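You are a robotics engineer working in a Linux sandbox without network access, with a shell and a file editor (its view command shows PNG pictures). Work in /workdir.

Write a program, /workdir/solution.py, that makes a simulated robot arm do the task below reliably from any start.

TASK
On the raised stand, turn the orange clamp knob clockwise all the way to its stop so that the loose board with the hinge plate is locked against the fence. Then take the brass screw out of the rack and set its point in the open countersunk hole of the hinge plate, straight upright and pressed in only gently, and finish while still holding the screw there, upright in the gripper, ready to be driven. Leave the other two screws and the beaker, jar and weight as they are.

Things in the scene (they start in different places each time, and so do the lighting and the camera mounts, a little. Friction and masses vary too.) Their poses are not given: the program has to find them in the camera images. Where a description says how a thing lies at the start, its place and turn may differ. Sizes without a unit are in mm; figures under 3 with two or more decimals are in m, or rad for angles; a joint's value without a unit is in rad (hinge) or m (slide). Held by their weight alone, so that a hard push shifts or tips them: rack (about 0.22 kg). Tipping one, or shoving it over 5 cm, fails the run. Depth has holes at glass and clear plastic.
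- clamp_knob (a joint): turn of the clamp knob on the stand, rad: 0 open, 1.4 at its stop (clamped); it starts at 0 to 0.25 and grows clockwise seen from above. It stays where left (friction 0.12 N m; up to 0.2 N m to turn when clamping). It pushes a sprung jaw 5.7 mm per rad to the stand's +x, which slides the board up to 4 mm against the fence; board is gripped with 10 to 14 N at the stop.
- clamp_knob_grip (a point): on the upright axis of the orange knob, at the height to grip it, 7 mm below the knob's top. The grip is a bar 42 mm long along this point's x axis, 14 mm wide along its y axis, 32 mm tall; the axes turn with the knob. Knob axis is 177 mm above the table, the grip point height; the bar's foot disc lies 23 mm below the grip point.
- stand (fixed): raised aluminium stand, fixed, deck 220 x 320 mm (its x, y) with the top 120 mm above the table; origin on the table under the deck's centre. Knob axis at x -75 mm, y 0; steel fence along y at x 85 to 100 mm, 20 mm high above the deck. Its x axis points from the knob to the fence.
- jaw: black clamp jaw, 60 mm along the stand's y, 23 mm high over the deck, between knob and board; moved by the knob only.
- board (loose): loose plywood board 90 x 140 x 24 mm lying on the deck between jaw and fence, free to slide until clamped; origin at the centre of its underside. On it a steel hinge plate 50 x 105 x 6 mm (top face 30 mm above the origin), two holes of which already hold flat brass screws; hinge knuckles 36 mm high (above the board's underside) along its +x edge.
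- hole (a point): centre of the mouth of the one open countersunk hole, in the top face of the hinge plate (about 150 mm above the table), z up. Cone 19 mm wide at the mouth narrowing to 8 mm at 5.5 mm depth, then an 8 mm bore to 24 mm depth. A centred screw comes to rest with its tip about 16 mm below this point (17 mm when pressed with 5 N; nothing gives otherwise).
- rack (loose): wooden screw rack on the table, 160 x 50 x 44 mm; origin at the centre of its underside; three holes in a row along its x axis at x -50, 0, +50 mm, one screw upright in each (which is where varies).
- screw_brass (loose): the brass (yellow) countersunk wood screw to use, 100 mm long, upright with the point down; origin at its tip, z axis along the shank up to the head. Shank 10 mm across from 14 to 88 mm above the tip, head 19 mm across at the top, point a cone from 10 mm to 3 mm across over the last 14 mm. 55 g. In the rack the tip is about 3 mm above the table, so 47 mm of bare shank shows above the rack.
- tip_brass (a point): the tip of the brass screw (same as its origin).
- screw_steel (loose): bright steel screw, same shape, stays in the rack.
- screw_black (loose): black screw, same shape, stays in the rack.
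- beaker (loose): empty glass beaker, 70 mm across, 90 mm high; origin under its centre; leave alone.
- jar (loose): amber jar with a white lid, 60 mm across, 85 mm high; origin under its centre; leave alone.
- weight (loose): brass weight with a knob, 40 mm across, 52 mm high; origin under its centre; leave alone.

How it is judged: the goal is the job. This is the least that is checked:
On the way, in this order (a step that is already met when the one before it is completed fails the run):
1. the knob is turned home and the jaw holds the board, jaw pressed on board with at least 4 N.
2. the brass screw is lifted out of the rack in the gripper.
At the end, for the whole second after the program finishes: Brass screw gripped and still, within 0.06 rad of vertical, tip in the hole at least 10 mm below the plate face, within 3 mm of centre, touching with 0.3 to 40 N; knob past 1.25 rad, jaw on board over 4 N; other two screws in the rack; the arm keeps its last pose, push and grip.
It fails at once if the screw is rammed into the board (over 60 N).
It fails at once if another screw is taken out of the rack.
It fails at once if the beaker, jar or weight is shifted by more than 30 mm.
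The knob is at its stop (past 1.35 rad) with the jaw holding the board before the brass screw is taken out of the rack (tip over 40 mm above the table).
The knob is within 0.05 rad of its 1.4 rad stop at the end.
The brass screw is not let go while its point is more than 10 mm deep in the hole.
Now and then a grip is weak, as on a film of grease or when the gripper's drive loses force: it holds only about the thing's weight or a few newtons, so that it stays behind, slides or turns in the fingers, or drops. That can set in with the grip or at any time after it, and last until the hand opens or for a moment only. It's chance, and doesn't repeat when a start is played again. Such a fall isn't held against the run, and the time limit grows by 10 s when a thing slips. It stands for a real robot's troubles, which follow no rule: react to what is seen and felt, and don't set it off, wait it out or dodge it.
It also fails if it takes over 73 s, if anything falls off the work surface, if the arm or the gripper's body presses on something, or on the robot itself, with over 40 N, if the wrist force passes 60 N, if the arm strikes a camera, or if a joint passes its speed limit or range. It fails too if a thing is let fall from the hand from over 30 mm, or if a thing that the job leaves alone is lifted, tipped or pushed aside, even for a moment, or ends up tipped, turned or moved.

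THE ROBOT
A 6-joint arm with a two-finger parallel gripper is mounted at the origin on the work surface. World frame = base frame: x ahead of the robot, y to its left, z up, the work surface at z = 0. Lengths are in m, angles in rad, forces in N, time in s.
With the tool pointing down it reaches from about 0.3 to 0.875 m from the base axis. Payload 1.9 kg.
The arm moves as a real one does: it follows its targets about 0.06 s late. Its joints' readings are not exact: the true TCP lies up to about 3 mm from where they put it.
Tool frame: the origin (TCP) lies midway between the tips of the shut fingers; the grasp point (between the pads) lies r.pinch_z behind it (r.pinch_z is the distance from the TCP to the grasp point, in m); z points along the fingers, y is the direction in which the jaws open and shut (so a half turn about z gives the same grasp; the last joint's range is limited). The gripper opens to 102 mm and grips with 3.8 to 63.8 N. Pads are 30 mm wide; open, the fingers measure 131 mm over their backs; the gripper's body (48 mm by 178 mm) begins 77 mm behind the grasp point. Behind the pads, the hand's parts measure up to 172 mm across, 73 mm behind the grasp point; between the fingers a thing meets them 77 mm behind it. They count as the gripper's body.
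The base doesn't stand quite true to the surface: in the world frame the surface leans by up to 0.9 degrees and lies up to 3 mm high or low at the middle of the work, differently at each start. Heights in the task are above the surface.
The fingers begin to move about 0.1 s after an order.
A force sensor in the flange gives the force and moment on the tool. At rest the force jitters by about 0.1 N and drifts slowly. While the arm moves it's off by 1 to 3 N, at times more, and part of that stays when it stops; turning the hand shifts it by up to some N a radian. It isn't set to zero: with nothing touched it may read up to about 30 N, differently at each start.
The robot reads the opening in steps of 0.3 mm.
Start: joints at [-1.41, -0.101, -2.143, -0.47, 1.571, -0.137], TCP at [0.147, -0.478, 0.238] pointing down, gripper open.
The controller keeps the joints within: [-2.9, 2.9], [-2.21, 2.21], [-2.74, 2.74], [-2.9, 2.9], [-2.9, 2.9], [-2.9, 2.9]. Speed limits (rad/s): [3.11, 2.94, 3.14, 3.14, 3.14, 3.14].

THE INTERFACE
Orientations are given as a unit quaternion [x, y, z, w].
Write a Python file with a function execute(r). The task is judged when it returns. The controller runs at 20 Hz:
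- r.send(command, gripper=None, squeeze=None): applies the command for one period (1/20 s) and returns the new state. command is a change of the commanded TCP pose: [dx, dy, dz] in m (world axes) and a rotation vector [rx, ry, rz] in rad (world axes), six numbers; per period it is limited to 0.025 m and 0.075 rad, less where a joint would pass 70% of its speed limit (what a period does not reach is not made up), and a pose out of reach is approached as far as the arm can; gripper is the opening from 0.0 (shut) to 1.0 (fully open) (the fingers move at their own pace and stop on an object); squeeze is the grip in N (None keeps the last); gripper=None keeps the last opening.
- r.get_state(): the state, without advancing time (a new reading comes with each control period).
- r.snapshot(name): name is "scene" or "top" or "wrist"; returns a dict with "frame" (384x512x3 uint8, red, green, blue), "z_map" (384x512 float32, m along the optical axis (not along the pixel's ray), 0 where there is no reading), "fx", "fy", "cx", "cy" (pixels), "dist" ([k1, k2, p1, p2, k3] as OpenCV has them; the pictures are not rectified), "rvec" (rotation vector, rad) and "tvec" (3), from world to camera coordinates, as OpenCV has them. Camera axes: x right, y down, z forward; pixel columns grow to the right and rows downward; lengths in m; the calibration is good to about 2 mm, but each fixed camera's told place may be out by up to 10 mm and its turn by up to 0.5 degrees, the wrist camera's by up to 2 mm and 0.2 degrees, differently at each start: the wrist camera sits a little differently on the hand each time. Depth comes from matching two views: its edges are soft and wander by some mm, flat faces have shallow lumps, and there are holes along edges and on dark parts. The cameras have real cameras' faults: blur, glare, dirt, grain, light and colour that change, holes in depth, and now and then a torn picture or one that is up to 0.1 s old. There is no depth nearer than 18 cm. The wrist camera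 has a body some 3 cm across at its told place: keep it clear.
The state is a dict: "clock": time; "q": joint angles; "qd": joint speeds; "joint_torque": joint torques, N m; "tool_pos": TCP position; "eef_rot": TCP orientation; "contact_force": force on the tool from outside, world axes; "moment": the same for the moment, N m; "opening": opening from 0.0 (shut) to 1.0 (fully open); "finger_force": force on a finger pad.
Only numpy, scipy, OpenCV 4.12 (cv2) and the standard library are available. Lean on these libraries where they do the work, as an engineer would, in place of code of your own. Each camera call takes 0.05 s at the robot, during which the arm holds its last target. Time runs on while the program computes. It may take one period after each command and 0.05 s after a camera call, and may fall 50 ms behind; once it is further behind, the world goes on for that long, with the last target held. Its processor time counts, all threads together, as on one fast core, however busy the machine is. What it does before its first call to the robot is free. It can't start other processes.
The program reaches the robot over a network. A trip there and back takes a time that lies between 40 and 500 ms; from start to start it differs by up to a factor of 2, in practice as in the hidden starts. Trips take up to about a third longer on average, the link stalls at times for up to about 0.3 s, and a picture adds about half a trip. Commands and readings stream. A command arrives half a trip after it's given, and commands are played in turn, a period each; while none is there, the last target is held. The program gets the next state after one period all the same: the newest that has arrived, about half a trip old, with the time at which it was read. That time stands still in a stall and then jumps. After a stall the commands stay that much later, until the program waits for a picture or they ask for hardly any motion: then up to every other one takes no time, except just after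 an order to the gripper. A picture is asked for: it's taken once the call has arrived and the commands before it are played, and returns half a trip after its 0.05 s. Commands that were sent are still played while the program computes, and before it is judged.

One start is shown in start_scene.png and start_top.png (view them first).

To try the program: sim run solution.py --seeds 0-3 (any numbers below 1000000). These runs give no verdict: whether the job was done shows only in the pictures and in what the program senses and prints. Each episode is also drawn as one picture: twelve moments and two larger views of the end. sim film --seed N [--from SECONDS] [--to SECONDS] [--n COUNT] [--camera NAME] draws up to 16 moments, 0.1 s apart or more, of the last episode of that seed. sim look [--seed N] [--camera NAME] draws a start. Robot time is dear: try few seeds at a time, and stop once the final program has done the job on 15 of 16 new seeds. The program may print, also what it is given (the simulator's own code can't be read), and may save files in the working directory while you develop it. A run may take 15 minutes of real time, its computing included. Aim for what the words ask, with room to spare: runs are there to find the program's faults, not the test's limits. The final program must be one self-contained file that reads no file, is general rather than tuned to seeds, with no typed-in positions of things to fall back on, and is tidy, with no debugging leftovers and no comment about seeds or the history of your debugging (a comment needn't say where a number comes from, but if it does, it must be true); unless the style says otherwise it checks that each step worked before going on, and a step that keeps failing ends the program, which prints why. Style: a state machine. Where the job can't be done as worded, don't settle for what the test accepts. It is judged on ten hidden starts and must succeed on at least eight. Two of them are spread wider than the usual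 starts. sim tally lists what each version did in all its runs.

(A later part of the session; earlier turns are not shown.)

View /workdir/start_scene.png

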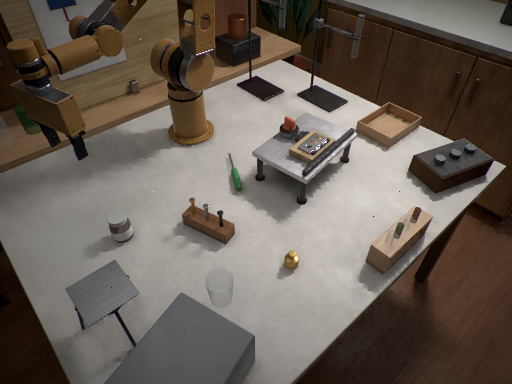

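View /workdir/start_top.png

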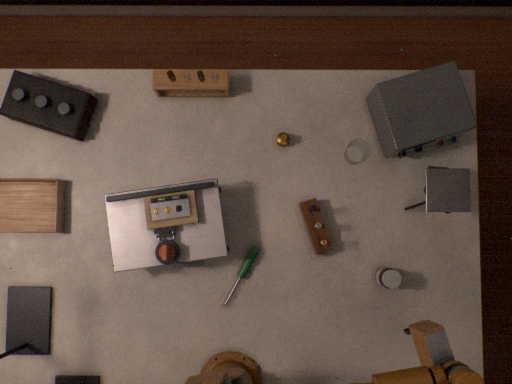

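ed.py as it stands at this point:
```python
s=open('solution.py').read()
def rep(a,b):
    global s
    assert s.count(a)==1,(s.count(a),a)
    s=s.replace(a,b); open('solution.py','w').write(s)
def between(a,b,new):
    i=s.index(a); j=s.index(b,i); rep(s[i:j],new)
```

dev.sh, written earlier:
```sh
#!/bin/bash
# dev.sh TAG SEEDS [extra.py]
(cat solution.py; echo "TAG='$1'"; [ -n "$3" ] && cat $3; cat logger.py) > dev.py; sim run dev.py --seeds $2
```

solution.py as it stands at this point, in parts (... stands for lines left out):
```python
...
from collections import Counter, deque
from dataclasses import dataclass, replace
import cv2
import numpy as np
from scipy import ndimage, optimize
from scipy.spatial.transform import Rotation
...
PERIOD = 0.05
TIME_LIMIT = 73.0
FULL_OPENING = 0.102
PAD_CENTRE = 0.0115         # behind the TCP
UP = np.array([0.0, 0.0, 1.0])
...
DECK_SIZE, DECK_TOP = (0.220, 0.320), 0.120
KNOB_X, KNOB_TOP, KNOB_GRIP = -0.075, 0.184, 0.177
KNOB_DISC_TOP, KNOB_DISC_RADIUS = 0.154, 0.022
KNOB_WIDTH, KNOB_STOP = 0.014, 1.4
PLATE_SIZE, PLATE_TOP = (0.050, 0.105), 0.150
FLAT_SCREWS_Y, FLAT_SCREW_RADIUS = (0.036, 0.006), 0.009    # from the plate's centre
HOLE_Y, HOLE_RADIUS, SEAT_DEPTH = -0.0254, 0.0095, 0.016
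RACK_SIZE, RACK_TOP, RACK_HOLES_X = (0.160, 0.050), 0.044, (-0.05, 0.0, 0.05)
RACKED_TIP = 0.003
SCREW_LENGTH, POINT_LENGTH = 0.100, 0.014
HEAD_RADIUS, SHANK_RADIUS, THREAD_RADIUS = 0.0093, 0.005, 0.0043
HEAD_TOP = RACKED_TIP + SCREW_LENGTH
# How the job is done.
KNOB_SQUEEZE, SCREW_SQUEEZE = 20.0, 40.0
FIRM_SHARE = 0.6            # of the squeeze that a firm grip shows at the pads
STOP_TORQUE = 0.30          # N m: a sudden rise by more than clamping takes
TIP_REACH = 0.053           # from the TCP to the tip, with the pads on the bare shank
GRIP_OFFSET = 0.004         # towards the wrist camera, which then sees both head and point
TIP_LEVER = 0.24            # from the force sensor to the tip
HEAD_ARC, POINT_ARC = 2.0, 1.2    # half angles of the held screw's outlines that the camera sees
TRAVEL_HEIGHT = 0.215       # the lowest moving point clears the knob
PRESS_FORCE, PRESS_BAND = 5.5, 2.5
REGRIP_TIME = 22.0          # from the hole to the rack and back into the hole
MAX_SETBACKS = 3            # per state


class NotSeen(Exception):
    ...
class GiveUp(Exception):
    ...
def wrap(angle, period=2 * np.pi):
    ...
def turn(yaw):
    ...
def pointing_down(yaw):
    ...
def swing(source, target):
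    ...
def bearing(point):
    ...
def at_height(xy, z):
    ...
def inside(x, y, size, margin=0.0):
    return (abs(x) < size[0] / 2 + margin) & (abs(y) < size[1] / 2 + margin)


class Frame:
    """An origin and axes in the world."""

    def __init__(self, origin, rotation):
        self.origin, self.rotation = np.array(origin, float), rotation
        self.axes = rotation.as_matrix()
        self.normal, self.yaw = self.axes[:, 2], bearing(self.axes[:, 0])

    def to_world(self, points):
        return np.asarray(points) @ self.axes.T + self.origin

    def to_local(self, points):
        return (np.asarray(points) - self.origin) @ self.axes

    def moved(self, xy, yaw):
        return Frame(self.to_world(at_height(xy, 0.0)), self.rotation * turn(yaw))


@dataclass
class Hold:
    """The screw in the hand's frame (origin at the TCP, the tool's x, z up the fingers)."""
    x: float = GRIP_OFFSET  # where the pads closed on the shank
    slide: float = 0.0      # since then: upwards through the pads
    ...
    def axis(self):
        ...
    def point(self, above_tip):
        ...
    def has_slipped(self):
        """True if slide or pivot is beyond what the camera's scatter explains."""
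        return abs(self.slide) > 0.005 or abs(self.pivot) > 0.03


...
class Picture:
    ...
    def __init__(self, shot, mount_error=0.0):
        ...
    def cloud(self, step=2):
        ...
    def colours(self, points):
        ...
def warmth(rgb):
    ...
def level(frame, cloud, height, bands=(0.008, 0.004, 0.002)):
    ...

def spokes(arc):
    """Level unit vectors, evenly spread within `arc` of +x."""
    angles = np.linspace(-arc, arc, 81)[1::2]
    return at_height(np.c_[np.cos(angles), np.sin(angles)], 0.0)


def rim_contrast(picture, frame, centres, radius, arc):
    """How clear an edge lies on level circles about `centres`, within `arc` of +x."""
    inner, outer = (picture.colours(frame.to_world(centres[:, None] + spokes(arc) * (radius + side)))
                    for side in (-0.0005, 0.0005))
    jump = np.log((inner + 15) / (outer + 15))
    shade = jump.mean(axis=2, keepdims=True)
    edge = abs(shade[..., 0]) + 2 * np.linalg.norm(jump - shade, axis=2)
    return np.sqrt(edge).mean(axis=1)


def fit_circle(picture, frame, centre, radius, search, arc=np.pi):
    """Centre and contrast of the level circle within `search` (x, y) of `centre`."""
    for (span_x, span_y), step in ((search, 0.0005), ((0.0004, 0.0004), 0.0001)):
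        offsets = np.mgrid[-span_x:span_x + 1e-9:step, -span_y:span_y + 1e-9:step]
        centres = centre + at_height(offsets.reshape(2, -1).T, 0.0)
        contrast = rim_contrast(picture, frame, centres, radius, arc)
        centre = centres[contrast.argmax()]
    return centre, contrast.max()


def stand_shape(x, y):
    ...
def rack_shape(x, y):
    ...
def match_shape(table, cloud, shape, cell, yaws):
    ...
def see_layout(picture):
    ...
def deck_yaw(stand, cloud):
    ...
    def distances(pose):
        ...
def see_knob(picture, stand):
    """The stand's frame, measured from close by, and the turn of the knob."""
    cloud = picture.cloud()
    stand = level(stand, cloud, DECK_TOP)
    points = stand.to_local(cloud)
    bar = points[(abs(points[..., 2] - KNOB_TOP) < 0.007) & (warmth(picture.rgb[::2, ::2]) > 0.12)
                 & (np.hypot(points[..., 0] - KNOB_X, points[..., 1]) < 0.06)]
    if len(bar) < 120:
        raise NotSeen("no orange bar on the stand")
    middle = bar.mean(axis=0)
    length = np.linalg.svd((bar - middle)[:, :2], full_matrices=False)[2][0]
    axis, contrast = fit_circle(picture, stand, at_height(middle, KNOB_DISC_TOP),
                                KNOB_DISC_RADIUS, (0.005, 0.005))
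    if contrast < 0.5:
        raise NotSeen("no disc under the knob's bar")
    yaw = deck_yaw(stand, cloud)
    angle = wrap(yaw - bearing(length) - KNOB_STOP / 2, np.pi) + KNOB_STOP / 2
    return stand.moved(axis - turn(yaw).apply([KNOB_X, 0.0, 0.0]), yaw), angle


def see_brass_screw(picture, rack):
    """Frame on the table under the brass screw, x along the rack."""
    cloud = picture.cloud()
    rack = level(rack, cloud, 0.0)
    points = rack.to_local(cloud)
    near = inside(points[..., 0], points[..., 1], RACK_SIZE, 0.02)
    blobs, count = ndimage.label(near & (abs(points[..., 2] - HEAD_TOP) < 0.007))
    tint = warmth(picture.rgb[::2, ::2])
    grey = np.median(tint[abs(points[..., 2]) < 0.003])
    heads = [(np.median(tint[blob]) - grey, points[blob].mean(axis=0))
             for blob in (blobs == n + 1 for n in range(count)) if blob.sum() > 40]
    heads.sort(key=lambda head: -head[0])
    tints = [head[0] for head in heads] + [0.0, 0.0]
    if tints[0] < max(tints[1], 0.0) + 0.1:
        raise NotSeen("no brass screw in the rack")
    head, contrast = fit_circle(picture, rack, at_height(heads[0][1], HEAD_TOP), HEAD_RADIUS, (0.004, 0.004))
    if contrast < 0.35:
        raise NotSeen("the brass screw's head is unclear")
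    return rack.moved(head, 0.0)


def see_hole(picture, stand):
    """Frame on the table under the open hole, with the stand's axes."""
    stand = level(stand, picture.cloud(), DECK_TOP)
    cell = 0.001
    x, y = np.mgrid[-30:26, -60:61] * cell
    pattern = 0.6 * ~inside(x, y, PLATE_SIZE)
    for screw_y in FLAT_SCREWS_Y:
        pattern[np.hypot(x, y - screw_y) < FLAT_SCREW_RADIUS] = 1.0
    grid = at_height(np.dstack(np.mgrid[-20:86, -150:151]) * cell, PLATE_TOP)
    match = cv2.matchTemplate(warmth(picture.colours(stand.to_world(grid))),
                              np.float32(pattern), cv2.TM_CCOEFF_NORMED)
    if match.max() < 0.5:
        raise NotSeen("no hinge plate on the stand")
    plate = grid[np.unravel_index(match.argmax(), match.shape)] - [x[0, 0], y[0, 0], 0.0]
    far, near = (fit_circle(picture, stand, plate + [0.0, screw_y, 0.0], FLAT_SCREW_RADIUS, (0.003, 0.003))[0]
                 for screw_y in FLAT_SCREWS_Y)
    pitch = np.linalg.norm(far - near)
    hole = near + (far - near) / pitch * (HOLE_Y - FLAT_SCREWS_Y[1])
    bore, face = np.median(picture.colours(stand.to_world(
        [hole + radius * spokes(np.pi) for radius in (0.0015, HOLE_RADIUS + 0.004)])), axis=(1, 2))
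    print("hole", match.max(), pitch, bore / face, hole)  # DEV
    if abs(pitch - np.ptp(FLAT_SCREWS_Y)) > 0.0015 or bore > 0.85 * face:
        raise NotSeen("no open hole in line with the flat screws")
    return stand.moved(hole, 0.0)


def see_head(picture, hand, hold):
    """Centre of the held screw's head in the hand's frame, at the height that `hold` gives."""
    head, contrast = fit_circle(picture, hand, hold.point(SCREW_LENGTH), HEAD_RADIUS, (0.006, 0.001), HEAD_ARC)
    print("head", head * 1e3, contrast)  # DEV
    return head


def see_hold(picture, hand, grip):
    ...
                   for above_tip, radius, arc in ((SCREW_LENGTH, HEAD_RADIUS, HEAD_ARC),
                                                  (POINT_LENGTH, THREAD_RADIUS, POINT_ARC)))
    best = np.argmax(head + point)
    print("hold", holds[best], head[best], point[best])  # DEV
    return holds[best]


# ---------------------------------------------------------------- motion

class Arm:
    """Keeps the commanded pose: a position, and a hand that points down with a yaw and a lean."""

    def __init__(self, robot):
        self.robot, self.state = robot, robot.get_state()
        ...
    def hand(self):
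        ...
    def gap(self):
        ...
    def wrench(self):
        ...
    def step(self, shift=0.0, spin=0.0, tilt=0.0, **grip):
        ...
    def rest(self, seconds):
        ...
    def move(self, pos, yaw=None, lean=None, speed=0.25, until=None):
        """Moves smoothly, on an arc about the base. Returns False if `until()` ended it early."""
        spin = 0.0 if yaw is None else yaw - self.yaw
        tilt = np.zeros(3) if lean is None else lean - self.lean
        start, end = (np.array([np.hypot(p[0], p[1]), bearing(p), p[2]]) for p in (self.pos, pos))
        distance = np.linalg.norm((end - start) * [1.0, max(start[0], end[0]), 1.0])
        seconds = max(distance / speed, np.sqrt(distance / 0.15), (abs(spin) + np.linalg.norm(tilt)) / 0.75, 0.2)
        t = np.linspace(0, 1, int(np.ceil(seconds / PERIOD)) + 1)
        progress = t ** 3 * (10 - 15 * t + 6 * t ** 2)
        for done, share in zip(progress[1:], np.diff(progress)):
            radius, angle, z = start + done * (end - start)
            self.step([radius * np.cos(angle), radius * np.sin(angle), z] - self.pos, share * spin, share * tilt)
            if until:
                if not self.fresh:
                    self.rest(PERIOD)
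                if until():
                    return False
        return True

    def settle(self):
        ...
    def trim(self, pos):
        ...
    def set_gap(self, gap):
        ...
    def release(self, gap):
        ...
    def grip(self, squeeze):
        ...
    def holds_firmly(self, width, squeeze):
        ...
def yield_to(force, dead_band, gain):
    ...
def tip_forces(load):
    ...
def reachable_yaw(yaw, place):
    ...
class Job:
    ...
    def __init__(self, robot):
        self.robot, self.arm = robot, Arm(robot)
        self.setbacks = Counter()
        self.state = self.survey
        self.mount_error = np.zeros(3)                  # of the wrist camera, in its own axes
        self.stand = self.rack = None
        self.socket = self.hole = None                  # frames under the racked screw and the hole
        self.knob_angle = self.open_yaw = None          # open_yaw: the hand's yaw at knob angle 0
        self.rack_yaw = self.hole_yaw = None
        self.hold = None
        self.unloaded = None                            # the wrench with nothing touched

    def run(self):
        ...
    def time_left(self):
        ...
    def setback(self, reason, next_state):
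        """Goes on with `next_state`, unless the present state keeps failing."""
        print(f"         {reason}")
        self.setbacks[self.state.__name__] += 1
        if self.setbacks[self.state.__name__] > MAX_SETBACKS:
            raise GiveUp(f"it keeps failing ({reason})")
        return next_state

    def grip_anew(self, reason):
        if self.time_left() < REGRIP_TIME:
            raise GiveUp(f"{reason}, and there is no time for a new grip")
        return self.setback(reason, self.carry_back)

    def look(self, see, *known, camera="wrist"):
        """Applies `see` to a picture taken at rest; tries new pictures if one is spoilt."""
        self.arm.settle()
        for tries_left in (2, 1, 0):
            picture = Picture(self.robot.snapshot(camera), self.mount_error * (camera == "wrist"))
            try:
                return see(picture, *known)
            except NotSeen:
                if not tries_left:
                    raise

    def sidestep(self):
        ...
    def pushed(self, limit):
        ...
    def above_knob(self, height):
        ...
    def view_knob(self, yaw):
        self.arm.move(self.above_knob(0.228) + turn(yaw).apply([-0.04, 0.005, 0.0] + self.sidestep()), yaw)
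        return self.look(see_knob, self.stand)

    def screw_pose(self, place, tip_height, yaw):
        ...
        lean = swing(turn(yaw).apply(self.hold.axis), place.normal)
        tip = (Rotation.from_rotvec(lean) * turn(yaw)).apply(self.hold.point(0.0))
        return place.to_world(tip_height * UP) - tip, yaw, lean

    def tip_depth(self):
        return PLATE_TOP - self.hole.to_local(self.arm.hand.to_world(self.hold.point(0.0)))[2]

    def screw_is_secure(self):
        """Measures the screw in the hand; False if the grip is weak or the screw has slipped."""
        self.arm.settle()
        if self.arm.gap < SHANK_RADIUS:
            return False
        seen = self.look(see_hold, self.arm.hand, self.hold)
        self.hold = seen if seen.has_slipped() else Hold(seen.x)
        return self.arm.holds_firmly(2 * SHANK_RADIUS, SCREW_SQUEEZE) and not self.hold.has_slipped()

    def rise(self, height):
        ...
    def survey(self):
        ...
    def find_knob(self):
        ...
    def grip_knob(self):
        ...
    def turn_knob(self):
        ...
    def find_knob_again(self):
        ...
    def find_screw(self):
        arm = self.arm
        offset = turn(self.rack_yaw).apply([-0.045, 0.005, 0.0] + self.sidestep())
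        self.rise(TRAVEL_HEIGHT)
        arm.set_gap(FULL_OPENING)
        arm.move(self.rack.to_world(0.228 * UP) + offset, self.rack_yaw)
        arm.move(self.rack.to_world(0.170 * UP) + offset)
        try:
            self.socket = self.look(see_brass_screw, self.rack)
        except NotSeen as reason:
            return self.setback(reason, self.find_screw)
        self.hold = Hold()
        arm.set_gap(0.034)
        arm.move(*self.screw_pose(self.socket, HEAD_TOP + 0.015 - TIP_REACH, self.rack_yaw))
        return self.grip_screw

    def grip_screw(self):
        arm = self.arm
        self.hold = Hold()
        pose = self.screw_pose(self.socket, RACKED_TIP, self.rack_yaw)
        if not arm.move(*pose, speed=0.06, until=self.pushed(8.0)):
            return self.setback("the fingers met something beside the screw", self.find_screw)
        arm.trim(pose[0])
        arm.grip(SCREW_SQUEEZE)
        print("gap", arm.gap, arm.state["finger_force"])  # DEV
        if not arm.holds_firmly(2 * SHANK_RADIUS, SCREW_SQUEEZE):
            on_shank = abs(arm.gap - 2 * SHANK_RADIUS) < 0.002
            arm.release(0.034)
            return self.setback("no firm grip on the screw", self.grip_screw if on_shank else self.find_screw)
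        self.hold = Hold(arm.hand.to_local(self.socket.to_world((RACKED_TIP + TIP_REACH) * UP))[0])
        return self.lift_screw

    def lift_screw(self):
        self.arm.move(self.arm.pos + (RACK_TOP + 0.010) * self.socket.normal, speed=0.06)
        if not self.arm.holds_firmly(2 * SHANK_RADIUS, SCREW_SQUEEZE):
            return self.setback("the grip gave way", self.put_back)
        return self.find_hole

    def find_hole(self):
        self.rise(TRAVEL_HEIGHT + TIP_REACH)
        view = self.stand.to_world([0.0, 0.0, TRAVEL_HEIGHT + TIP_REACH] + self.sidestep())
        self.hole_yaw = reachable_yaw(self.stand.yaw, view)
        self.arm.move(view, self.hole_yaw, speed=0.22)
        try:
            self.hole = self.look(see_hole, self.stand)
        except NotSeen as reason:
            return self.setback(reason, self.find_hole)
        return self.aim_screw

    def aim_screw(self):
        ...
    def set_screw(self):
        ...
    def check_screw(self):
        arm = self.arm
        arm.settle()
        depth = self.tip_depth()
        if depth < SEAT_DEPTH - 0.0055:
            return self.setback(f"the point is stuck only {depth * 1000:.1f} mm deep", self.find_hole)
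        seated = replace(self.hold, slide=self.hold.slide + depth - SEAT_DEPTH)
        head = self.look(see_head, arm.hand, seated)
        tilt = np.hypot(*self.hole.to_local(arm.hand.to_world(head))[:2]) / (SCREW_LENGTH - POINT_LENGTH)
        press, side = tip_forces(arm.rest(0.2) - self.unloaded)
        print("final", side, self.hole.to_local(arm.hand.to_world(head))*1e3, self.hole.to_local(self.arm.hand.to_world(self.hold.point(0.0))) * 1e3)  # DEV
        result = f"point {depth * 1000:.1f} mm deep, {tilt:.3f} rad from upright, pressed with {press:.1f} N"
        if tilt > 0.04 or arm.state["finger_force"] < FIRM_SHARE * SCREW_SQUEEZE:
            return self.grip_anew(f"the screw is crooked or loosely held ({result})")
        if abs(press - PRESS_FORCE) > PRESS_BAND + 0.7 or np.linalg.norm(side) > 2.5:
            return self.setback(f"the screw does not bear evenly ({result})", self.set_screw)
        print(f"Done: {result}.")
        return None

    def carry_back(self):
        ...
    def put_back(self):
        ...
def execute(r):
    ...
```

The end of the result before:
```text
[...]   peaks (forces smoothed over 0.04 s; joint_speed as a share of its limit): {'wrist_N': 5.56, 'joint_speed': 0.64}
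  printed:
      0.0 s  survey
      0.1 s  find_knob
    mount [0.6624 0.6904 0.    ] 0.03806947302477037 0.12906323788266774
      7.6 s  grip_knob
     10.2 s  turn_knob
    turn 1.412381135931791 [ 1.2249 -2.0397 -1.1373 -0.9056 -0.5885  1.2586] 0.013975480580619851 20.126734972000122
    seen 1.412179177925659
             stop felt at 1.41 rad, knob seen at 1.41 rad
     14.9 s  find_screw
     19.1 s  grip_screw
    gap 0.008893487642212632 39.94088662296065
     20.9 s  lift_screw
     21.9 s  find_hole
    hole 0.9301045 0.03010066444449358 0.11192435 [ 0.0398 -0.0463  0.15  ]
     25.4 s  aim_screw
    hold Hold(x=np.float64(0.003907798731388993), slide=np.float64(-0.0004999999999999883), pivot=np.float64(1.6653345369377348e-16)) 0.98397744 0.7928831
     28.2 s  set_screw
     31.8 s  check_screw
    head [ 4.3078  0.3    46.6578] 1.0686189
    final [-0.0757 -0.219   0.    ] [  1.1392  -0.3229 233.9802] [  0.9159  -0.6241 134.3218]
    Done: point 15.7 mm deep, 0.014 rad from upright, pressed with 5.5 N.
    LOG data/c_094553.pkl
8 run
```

```bash
cd /workdir; cat > t4.py <<'E'
from solution import *
import solution as S, sys,glob,os,pickle
np.set_printoptions(precision=1,suppress=True,linewidth=200)
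S.print=lambda *a:None
def hand(c): s=c['state']; return Frame(s['tool_pos'],Rotation.from_quat(s['eef_rot'])*pointing_down(0).inv())
def prep(f):
    log,p=pickle.load(open(f,'rb'))
    st,rk=see_layout(Picture(p[0])); k=[];h=[]
    for c in p[1:3]:
        st,_=see_knob(Picture(c),st); k.append(st.to_world([KNOB_X,0,KNOB_DISC_TOP])); h.append(hand(c).axes)
    e=np.linalg.solve((h[1]-h[0])[:2,:2],(k[0]-k[1])[:2]); m=(h[1]@np.r_[e,0])@Picture(p[2]).camera.axes
    return log,p,m
if __name__=='__main__':
  rows=[]
  for f in sorted(glob.glob('data/[ac]_*'),key=os.path.getmtime):
    log,p,m=prep(f); row=[]; out=[]
    for c in [c for c in p if c['state']['opening']<.12][-3:]:
        P,H=Picture(c,m),hand(c); head=see_head(P,H,Hold())
        g=at_height(np.dstack(np.mgrid[-48:49,-48:49])*.00025,0)+head
        rgb=P.colours(H.to_world(g)); w=np.log(rgb[...,0]+15)+warmth(rgb)
        bh=cv2.morphologyEx(cv2.GaussianBlur(w,(0,0),1),cv2.MORPH_BLACKHAT,cv2.getStructuringElement(cv2.MORPH_ELLIPSE,(17,17)))
        mid=bh[36:61,36:61]; thr=0.5*np.percentile(mid,90); lab,n=ndimage.label(bh>thr); k=lab==lab[36:61,36:61].flat[mid.argmax()]
        cen,size,_=cv2.minAreaRect(np.float32(g[k][:,:2]*1e3))
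        out.append(f'{head[:2]*1e3} {np.array(cen)} {np.sort(size)} {thr:.2f} |')
        im=255*(rgb/rgb.max())**.7; row.append(np.vstack([im,np.dstack([bh/bh.max()*255,k*160,k*0])]))
    print(f[5:13],*out); rows.append(np.vstack(row))
  cv2.imwrite('m.png',cv2.resize(np.uint8(np.hstack(rows))[...,::-1],None,fx=1.6,fy=1.6))
E
python3 t4.py
```

View /workdir/m.png

```text
a_089940 [ 3.4 -0.1] [3.4 0. ] [ 1.8 13.5] 0.49 | [ 3.3 -0.1] [3.3 0. ] [ 1.8 13.5] 0.49 | [3.1 0.1] [ 3.4 -0. ] [ 1.8 13.5] 0.50 |
a_067481 [5.1 0.3] [4.2 0.3] [ 1.9 15.4] 0.40 | [5.2 0.3] [4.2 0.3] [ 1.9 15.2] 0.40 | [5.  0.5] [4.1 0.3] [ 2.1 15.4] 0.40 |
a_094009 [ 6.4 -0.3] [ 4.4 -0.2] [ 1.8 15.5] 0.34 | [ 5.8 -0.1] [ 4.3 -0.2] [ 1.8 15.5] 0.34 | [ 6.4 -0.2] [ 4.4 -0.1] [ 1.8 15.5] 0.39 |
a_107101 [ 6.3 -0.1] [5.1 0.1] [ 2.  15.5] 0.28 | [ 6.4 -0.1] [5.1 0.1] [ 2.  15.5] 0.29 | [ 6.4 -0.1] [ 5.  -0.1] [ 2.  15.3] 0.32 |
c_087529 [ 5.9 -0.2] [4.9 0.4] [ 1.7 12.5] 0.45 | [5.2 0.1] [4.9 0.3] [ 1.5 12.5] 0.44 | [ 5.8 -0.4] [4.9 0.2] [ 1.8 12.8] 0.45 |
c_123276 [3.9 0.6] [3.8 0.3] [ 1.8 14.8] 0.43 | [3.9 0.5] [3.8 0.3] [ 1.9 14.8] 0.44 | [4.1 0.5] [3.8 0.3] [ 1.8 15. ] 0.45 |
c_092589 [3.6 0.5] [ 3.6 -0.1] [ 1.8 14.5] 0.41 | [3.4 0.5] [ 3.5 -0.1] [ 1.8 14.2] 0.42 | [3.6 0.4] [ 3.7 -0.1] [ 1.5 14.2] 0.45 |
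c_112979 [ 2.2 -0.1] [3.2 0.1] [ 2.  15.1] 0.33 | [5.2 0.2] [3.3 0.1] [ 1.9 15.3] 0.34 | [ 2.2 -0.1] [3.3 0.1] [ 1.8 15.3] 0.43 |
c_113229 [5.4 0.1] [ 4.4 -0. ] [ 1.8 14.5] 0.53 | [5. 0.] [ 4.4 -0.1] [ 1.8 14.2] 0.61 | [ 4.9 -0.2] [ 4.5 -0.1] [ 1.7 14.7] 0.60 |
c_075197 [3.5 0.9] [3.  0.3] [ 1.9 14. ] 0.38 | [3.6 0.6] [3.  0.5] [ 1.9 14.3] 0.38 | [3.4 1. ] [3.1 0.4] [ 1.9 14. ] 0.40 |
c_094553 [4.5 0.4] [3.5 0.3] [ 1.7 14.5] 0.48 | [4.4 0.3] [3.5 0.3] [ 1.7 14.3] 0.50 | [4.5 0.3] [3.5 0.3] [ 1.7 14.5] 0.51 |
c_074482 [5.  0.1] [4.6 0.2] [ 1.8 14.8] 0.49 | [5.  0.1] [4.4 0.2] [ 1.8 14.8] 0.50 | [5. 0.] [4.6 0.1] [ 1.8 14.8] 0.50 |
```

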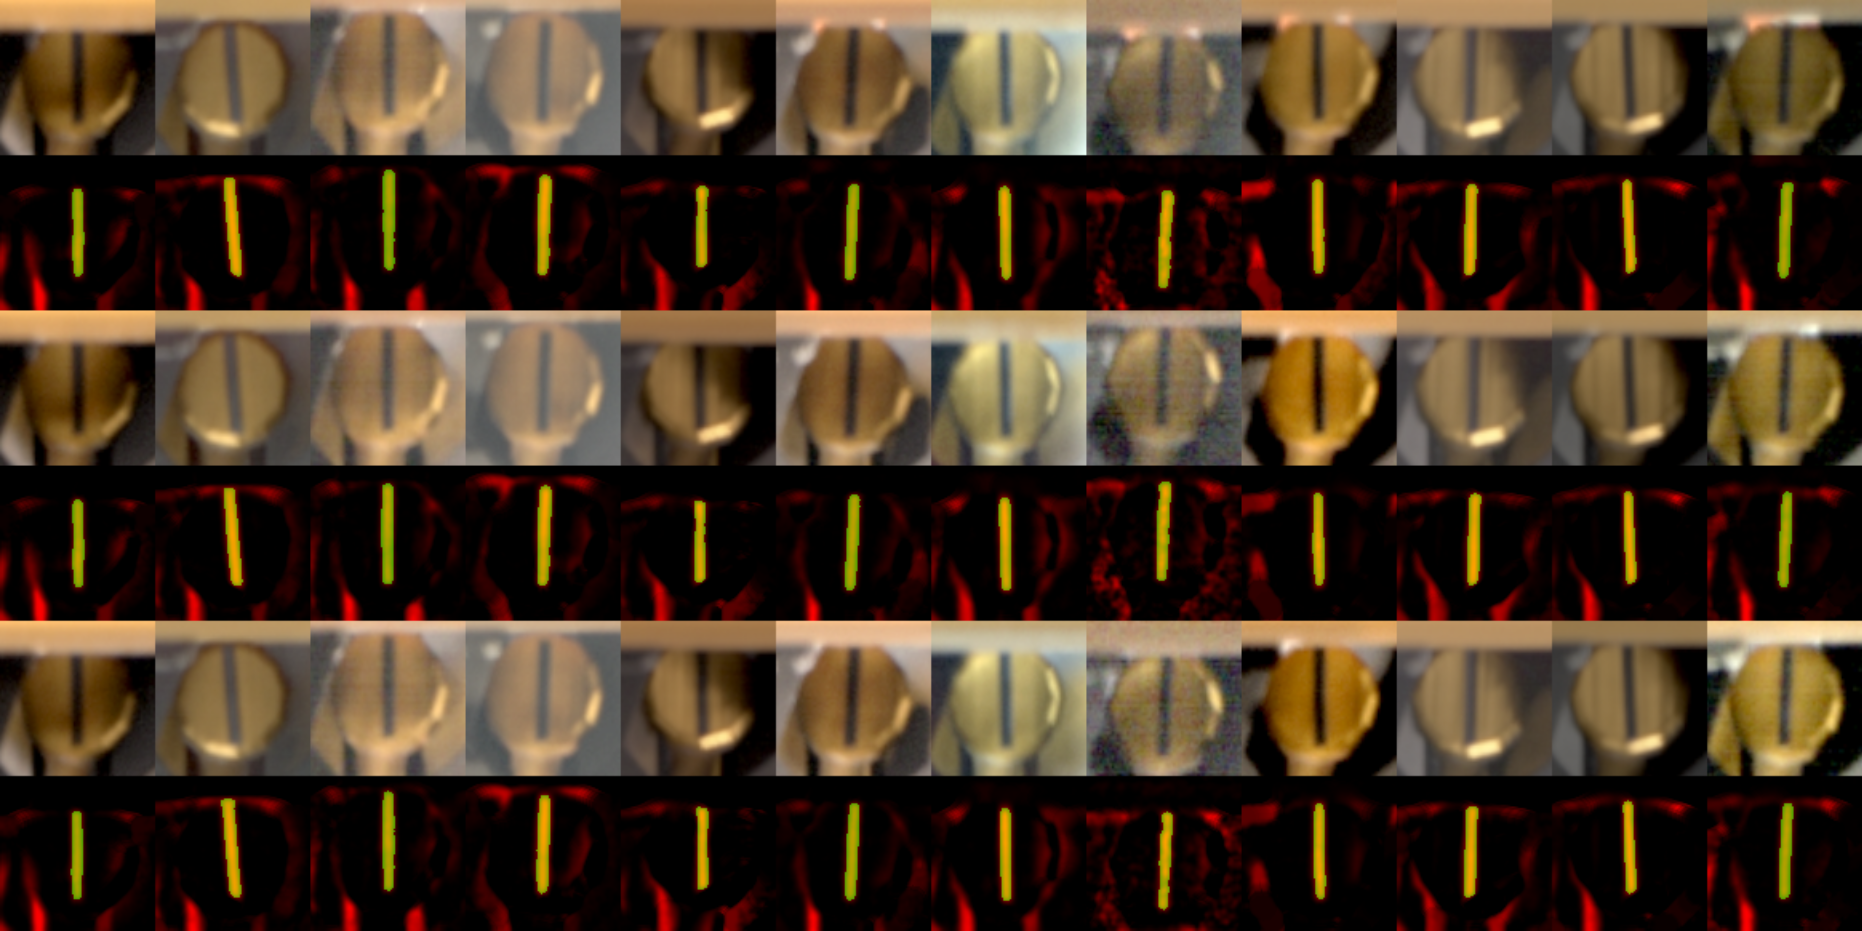

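```bash
cd /workdir; python3 - <<'E'
from ed import *
between("def see_head","# ---------------------------------------------------------------- motion",'''def see_slot(picture, hand, height):
    """The near end of the slot in the held screw's head, in the hand's frame at `height`."""
    grid = at_height(np.dstack(np.mgrid[-30:120, -28:29]) * 0.00025, height)
    rgb = picture.colours(hand.to_world(grid))
    brass = cv2.GaussianBlur(np.log(rgb[..., 0] + 15) + warmth(rgb), (0, 0), 1)
    groove = cv2.morphologyEx(brass, cv2.MORPH_BLACKHAT, cv2.getStructuringElement(cv2.MORPH_ELLIPSE, (17, 17)))
    groove[abs(grid[..., 1]) > 0.003] = 0
    blobs, count = ndimage.label(groove > max(0.12, 0.5 * np.percentile(groove, 99)))
    sizes = np.bincount(blobs.ravel())[1:]
    if count == 0 or sizes.max() < 60:
        raise NotSeen("no screw head between the fingers")
    slot = grid[blobs == sizes.argmax() + 1]
    print("slot", round(slot[:, 0].max() * 1e3, 2), round(slot[:, 1].mean() * 1e3, 2), sizes.max())  # DEV
    return np.array([slot[:, 0].max(), slot[:, 1].mean(), height])


def see_hold(picture, hand, hold, pivots):
    """How the screw sits now: of the poses that put the slot where it is seen, the one
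    that also puts the point's outline on an edge."""
    eye = hand.to_local(picture.camera.origin)
    sight = see_slot(picture, hand, hold.point(SCREW_LENGTH)[2]) - eye
    across = np.array([sight[2], 0.0, -sight[0]])
    holds = []
    for pivot in pivots:
        turned = replace(hold, slide=0.0, pivot=pivot)
        miss = turned.point(SCREW_LENGTH) + hold.slot_end * np.cross([0, 1, 0], turned.axis) - eye
        holds.append(replace(turned, slide=-(miss @ across) / (turned.axis @ across)))
    shoulders = np.array([each.point(POINT_LENGTH) for each in holds])
    return holds[rim_contrast(picture, hand, shoulders, THREAD_RADIUS, arc=1.2).argmax()]


''')
rep("HEAD_ARC, POINT_ARC = 2.0, 1.2    # half angles of the held screw's outlines that the camera sees\n","")
rep("    slide: float = 0.0 ","    slot_end: float = 0.0   # along x from the head's centre, as seen then\n    slide: float = 0.0 ")
rep("abs(self.slide) > 0.005","abs(self.slide) > 0.003")
rep("def fit_circle(picture, frame, centre, radius, search, arc=np.pi):","def fit_circle(picture, frame, centre, radius, search):")
rep("within `search` (x, y) of","within `search` of")
rep("for (span_x, span_y), step in ((search, 0.0005), ((0.0004, 0.0004), 0.0001)):","for span, step in ((search, 0.0005), (0.0004, 0.0001)):")
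rep("-span_x:span_x + 1e-9:step, -span_y:span_y + 1e-9:step","-span:span + 1e-9:step, -span:span + 1e-9:step")
rep("contrast = rim_contrast(picture, frame, centres, radius, arc)","contrast = rim_contrast(picture, frame, centres, radius)")
rep("centres, radius, arc):","centres, radius, arc=np.pi):")
rep("(0.005, 0.005))","0.005)"); rep("(0.004, 0.004))","0.004)"); rep("(0.003, 0.003))","0.003)")
between("    def screw_is_secure","    def rise",'''    def screw_is_secure(self, pivots=np.linspace(-0.3, 0.3, 121)):
        """Measures the screw in the hand; False if the grip is weak or the screw has slipped."""
        self.arm.settle()
        try:
            seen = self.look(see_hold, self.arm.hand, self.hold, pivots)
        except NotSeen:
            return False
        print("hold", round(seen.slide * 1e3, 1), round(seen.pivot, 3), self.arm.gap, self.arm.state["finger_force"])  # DEV
        self.hold = seen if seen.has_slipped() else replace(seen, slide=0.0, pivot=0.0)
        return self.arm.holds_firmly(2 * SHANK_RADIUS, SCREW_SQUEEZE) and not seen.has_slipped()

''')
rep('''        self.hold = Hold(arm.hand.to_local(self.socket.to_world((RACKED_TIP + TIP_REACH) * UP))[0])
''','''        shank_x = arm.hand.to_local(self.socket.to_world((RACKED_TIP + TIP_REACH) * UP))[0]
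        try:
            slot_x = self.look(see_slot, arm.hand, SCREW_LENGTH - TIP_REACH)[0]
        except NotSeen as reason:
            arm.release(0.034)
            return self.setback(reason, self.find_screw)
        self.hold = Hold(shank_x, slot_x - shank_x)
''')
rep('''        if not self.arm.holds_firmly(2 * SHANK_RADIUS, SCREW_SQUEEZE):
            return self.setback("the grip gave way"''','''        if not self.screw_is_secure(pivots=[0.0]):      # the point does not stand out against the wood
            return self.setback("the grip gave way"''')
rep("head = self.look(see_head, arm.hand, seated)","head = self.look(see_slot, arm.hand, seated.point(SCREW_LENGTH)[2]) - [seated.slot_end, 0.0, 0.0]")
rep('''        self.arm.settle()
        for tries_left''','''        for tries_left''')
rep('"""Applies `see` to a picture taken at rest; tries','"""Applies `see` to a picture; tries')
rep("        return self.look(see_knob","        self.arm.settle()\n        return self.look(see_knob")
rep("        try:\n            self.socket =","        arm.settle()\n        try:\n            self.socket =")
rep("        try:\n            self.hole =","        self.arm.settle()\n        try:\n            self.hole =")
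rep("        seconds = max(distance / speed, np.sqrt(distance / 0.15), (abs(spin) + np.linalg.norm(tilt)) / 0.75, 0.2)",
"""        last_joint = abs(spin - (end - start)[1])
        seconds = max(0.2, distance / speed, np.sqrt(distance / 0.15),
                      (abs(spin) + np.linalg.norm(tilt)) / 0.75, last_joint / 0.95)""")
rep('''    def grip_anew(self, reason):
''','''    def grip_anew(self, reason):
        if self.arm.gap < SHANK_RADIUS:
            raise GiveUp("the screw has dropped out of the hand")
''')
E
cat > fault.py <<'E'
# test harness only: emulates a failing grip by overriding gripper orders
_exec0=execute
def execute(r):
    class F:
        mode=None; active=False; used=False; n=0
        def get_state(s): return r.get_state()
        def snapshot(s,n):
            c=r.snapshot(n)
            if s.mode is None:
                import os
                k=0
                while True:
                    try: os.mkdir('data/lock_%s_%d'%(TAG,k)); break
                    except FileExistsError: k+=1
                s.mode=MODES[k%len(MODES)]; print('FAULT',s.mode)
            return c
        def send(s,c,gripper=None,squeeze=None):
            if s.mode:
                st,after,g,sq,dur=s.mode
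                if not s.used and job.state.__name__==st:
                    s.n+=1
                    if s.n>=after: s.used=s.active=True; s.n=0; gripper,squeeze=g,sq; print('fault on')
                elif s.active:
                    s.n+=1
                    if gripper is not None: s.active=False
                    elif s.n==dur: s.active=False; gripper,squeeze=0,40
            return r.send(c,gripper=gripper,squeeze=squeeze)
    job=Job(F()); job.run()
E
(echo "MODES=[('find_hole',40,.11,None,-1),('find_hole',50,.115,None,8),('lift_screw',8,.11,None,-1),('turn_knob',15,None,3.8,-1),('set_screw',35,.105,None,-1)]"; cat fault.py) > f1.py; ./dev.sh d 13-17 f1.py | grep -v -e trim -e '  ->' -e mount
```

```text
seed 13: ran (40.04 s, 0.19 s of it while the program computed)
  peaks (forces smoothed over 0.04 s; joint_speed as a share of its limit): {'wrist_N': 13.8, 'joint_speed': 0.55}
  printed:
      0.0 s  survey
    FAULT ('turn_knob', 15, None, 3.8, -1)
      0.0 s  find_knob
      6.2 s  grip_knob
      9.4 s  turn_knob
    fault on
    turn None [ 2.2957 -3.6263 -2.0551 -0.8886 -0.6286  0.1251] 0.014229580227540213 3.736905623227358
    seen 0.43278778014852004
             the knob is not surely home (0.43 rad)
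     12.1 s  find_knob_again
     12.6 s  grip_knob
     15.5 s  turn_knob
    turn 1.4020451550729014 [ 1.9067  1.6489 -3.2985 -0.0389 -0.8871  0.9851] 0.013975480580619851 20.04257082939148
    seen 1.4029459856451203
             stop felt at 1.40 rad, knob seen at 1.40 rad
     19.8 s  find_screw
     25.0 s  grip_screw
    gap 0.008893487642212632 39.956430972706585
    slot 10.25 0.5 402
     26.9 s  lift_screw
    slot 10.25 0.51 393
    hold 0.0 0.0 0.008893487642212632 39.973932991044876
     28.2 s  find_hole
    hole 0.9397549 0.030101494979485655 0.22395486 [0.0398 0.011  0.15  ]
     31.7 s  aim_screw
    slot 10.0 0.57 359
    hold 1.5 0.01 0.008893487642212632 39.97363484138077
     34.3 s  set_screw
     38.2 s  check_screw
    slot 10.5 0.49 373
    final [ 0.0458 -0.3122  0.    ] [  1.5951   0.3688 233.9954] [  1.5228  -0.1348 133.2096]
    Done: point 16.8 mm deep, 0.019 rad from upright, pressed with 5.1 N.
    LOG data/d_076841.pkl
seed 14: ran (45.15 s, 0.19 s of it while the program computed)
  peaks (forces smoothed over 0.04 s; joint_speed as a share of its limit): {'wrist_N': 9.34, 'joint_speed': 0.54}
  printed:
      0.0 s  survey
    FAULT ('find_hole', 40, 0.11, None, -1)
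      0.0 s  find_knob
      6.3 s  grip_knob
      8.8 s  turn_knob
    turn 1.407378781655943 [-0.6998 -1.5674  0.1602 -0.3542 -0.0377  0.7968] 0.013975480580619851 20.085632801055908
    seen 1.3928455196569203
             stop felt at 1.41 rad, knob seen at 1.39 rad
     13.3 s  find_screw
     17.1 s  grip_screw
    gap 0.008893487642212632 39.83395854917035
    slot 11.25 0.23 409
     19.0 s  lift_screw
    slot 11.25 0.23 395
    hold 0.0 0.0 0.008893487642212632 39.839898021589306
     20.2 s  find_hole
    fault on
    hole 0.93837595 0.029901504978846798 0.285001 [ 0.0396 -0.0208  0.15  ]
     23.1 s  aim_screw
    slot 11.75 0.07 353
    hold -10.9 -0.155 0.01118038446449588 0.42177206254564226
             the screw has slipped or the grip is weak
     24.3 s  carry_back
    slot 8.25 0.76 436
    hold 8.0 0.11 0.01118038446449588 0.4476834903471172
     28.0 s  put_back
     30.7 s  grip_screw
    gap 0.0005081992938407219 0.0
             no firm grip on the screw
     32.7 s  find_screw
             no brass screw in the rack
     35.8 s  find_screw
             no brass screw in the rack
     38.2 s  find_screw
             no brass screw in the rack
     40.8 s  find_screw
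             no brass screw in the rack
    Stopped in find_screw: it keeps failing (no brass screw in the rack).
    LOG data/d_106343.pkl
seed 15: ran (39.31 s, 0.17 s of it while the program computed)
  peaks (forces smoothed over 0.04 s; joint_speed as a share of its limit): {'wrist_N': 26.57, 'joint_speed': 0.56}
  printed:
      0.0 s  survey
    FAULT ('lift_screw', 8, 0.11, None, -1)
      0.0 s  find_knob
      6.3 s  grip_knob
      9.6 s  turn_knob
    turn 1.405838134034724 [ 3.0716  3.6191 -3.0808  0.5011 -0.1088  0.4352] 0.013975480580619851 20.0549778342247
    seen 1.3935987300877606
             stop felt at 1.41 rad, knob seen at 1.39 rad
     14.2 s  find_screw
     19.7 s  grip_screw
    gap 0.008893487642212632 39.97317074597733
    slot 11.0 0.25 403
     21.5 s  lift_screw
    fault on
    slot 12.5 -0.01 440
    hold -3.6 0.0 0.01118038446449588 0.23634472367120907
             the grip gave way
     22.8 s  put_back
     25.2 s  grip_screw
    gap 0.008893487642212632 39.94977257360006
    slot 12.0 0.24 423
     26.5 s  lift_screw
    slot 12.0 0.26 427
    hold -0.0 0.0 0.008893487642212632 39.96532338403995
     27.9 s  find_hole
    hole 0.94592065 0.030000166666203705 0.29119563 [ 0.0403 -0.0535  0.15  ]
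     31.3 s  aim_screw
    slot 12.25 0.31 412
    hold -0.6 0.0 0.008893487642212632 39.96481913916796
     34.0 s  set_screw
     37.5 s  check_screw
    slot 12.25 0.28 418
    final [-0.0946  1.0448  0.    ] [  1.0603  -0.6034 233.9449] [  0.9439  -0.8386 134.2662]
    Done: point 15.7 mm deep, 0.014 rad from upright, pressed with 5.8 N.
    LOG data/d_080346.pkl
seed 16: ran (34.0 s, 0.2 s of it while the program computed)
  peaks (forces smoothed over 0.04 s; joint_speed as a share of its limit): {'wrist_N': 11.78, 'joint_speed': 0.56}
  printed:
      0.0 s  survey
    FAULT ('find_hole', 50, 0.115, None, 8)
      0.0 s  find_knob
      6.5 s  grip_knob
      9.8 s  turn_knob
    turn 1.4074355915134973 [-5.201  -0.2113  5.5875  0.4781  0.5704  0.3458] 0.013975480580619851 20.08127063512802
    seen 1.3928195771741312
             stop felt at 1.41 rad, knob seen at 1.39 rad
     14.3 s  find_screw
     19.7 s  grip_screw
    gap 0.009147587289132992 39.64360704295814
    slot 12.0 0.24 394
     22.0 s  lift_screw
    slot 12.0 0.21 399
    hold -0.0 0.0 0.009147587289132992 39.66211286813632
     23.3 s  find_hole
    fault on
    hole 0.9414235 0.02990016722361264 0.26879925 [ 0.0404 -0.0631  0.15  ]
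     26.5 s  aim_screw
    slot 13.0 0.12 422
    hold -2.8 -0.005 0.009655786582973714 37.25222803870565
     29.6 s  set_screw
     32.2 s  check_screw
    slot 11.75 0.37 452
    final [ 0.4956 -0.3278  0.    ] [  0.3599  -0.3219 233.957 ] [  0.8449  -0.7051 137.162 ]
    Done: point 12.8 mm deep, 0.006 rad from upright, pressed with 5.2 N.
    LOG data/d_072879.pkl
seed 17: ran (59.23 s, 0.23 s of it while the program computed)
  peaks (forces smoothed over 0.04 s; joint_speed as a share of its limit): {'wrist_N': 23.41, 'joint_speed': 0.55}
  printed:
      0.0 s  survey
    FAULT ('set_screw', 35, 0.105, None, -1)
      0.0 s  find_knob
      5.9 s  grip_knob
      9.1 s  turn_knob
    turn 1.4074424918742778 [ 4.0647 -0.6599 -3.2469 -0.64   -0.5601 -0.0036] 0.013975480580619851 20.089324414730072
    seen 1.231576987594537
             the knob is not surely home (1.23 rad)
     13.6 s  find_knob_again
     14.1 s  grip_knob
     17.1 s  turn_knob
    turn 1.4069858251033098 [ 1.8526 -3.2279  0.6905 -0.795  -0.3007  0.5782] 0.013975480580619851 20.15366792678833
    seen 1.442534009103898
             stop felt at 1.41 rad, knob seen at 1.44 rad
     19.7 s  find_screw
     24.6 s  grip_screw
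    gap 0.008893487642212632 39.85720137739605
    slot 11.0 0.5 372
     26.8 s  lift_screw
    slot 11.0 0.5 365
    hold -0.0 0.0 0.008893487642212632 39.8819280974476
     28.2 s  find_hole
    hole 0.9426275 0.030200662244394574 0.2932684 [ 0.0405 -0.0335  0.15  ]
     31.9 s  aim_screw
    slot 10.75 0.49 362
    hold 1.0 0.005 0.008893487642212632 39.88249276031638
     35.0 s  set_screw
    fault on
             the screw gives way in the fingers
     36.9 s  carry_back
    slot 11.75 0.19 366
    hold -3.1 -0.015 0.010672185170655159 0.24088522637612186
     41.5 s  put_back
     44.3 s  grip_screw
    gap 0.009147587289132992 39.994744668924795
    slot 11.25 0.42 390
     45.6 s  lift_screw
    slot 11.25 0.48 378
    hold -0.0 0.0 0.009147587289132992 39.999991749641595
     46.9 s  find_hole
    hole 0.94375736 0.030200165562460083 0.28225487 [ 0.0403 -0.0335  0.15  ]
     50.6 s  aim_screw
    slot 11.25 0.36 360
    hold 0.5 0.005 0.009147587289132992 40.000905968111056
     53.7 s  set_screw
     57.4 s  check_screw
    slot 11.0 0.28 374
    final [0.0975 1.7883 0.    ] [  0.4324  -0.4761 233.9881] [  0.8706  -0.7148 134.4218]
    Done: point 15.6 mm deep, 0.007 rad from upright, pressed with 5.8 N.
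    LOG data/d_074583.pkl
seed 13 drawn, picture: /workdir/pics/film_37_13.png
seed 14 drawn, picture: /workdir/pics/film_37_14.png
seed 15 drawn, picture: /workdir/pics/film_37_15.png
seed 16 drawn, picture: /workdir/pics/film_37_16.png
seed 17 drawn, picture: /workdir/pics/film_37_17.png
5 run
```

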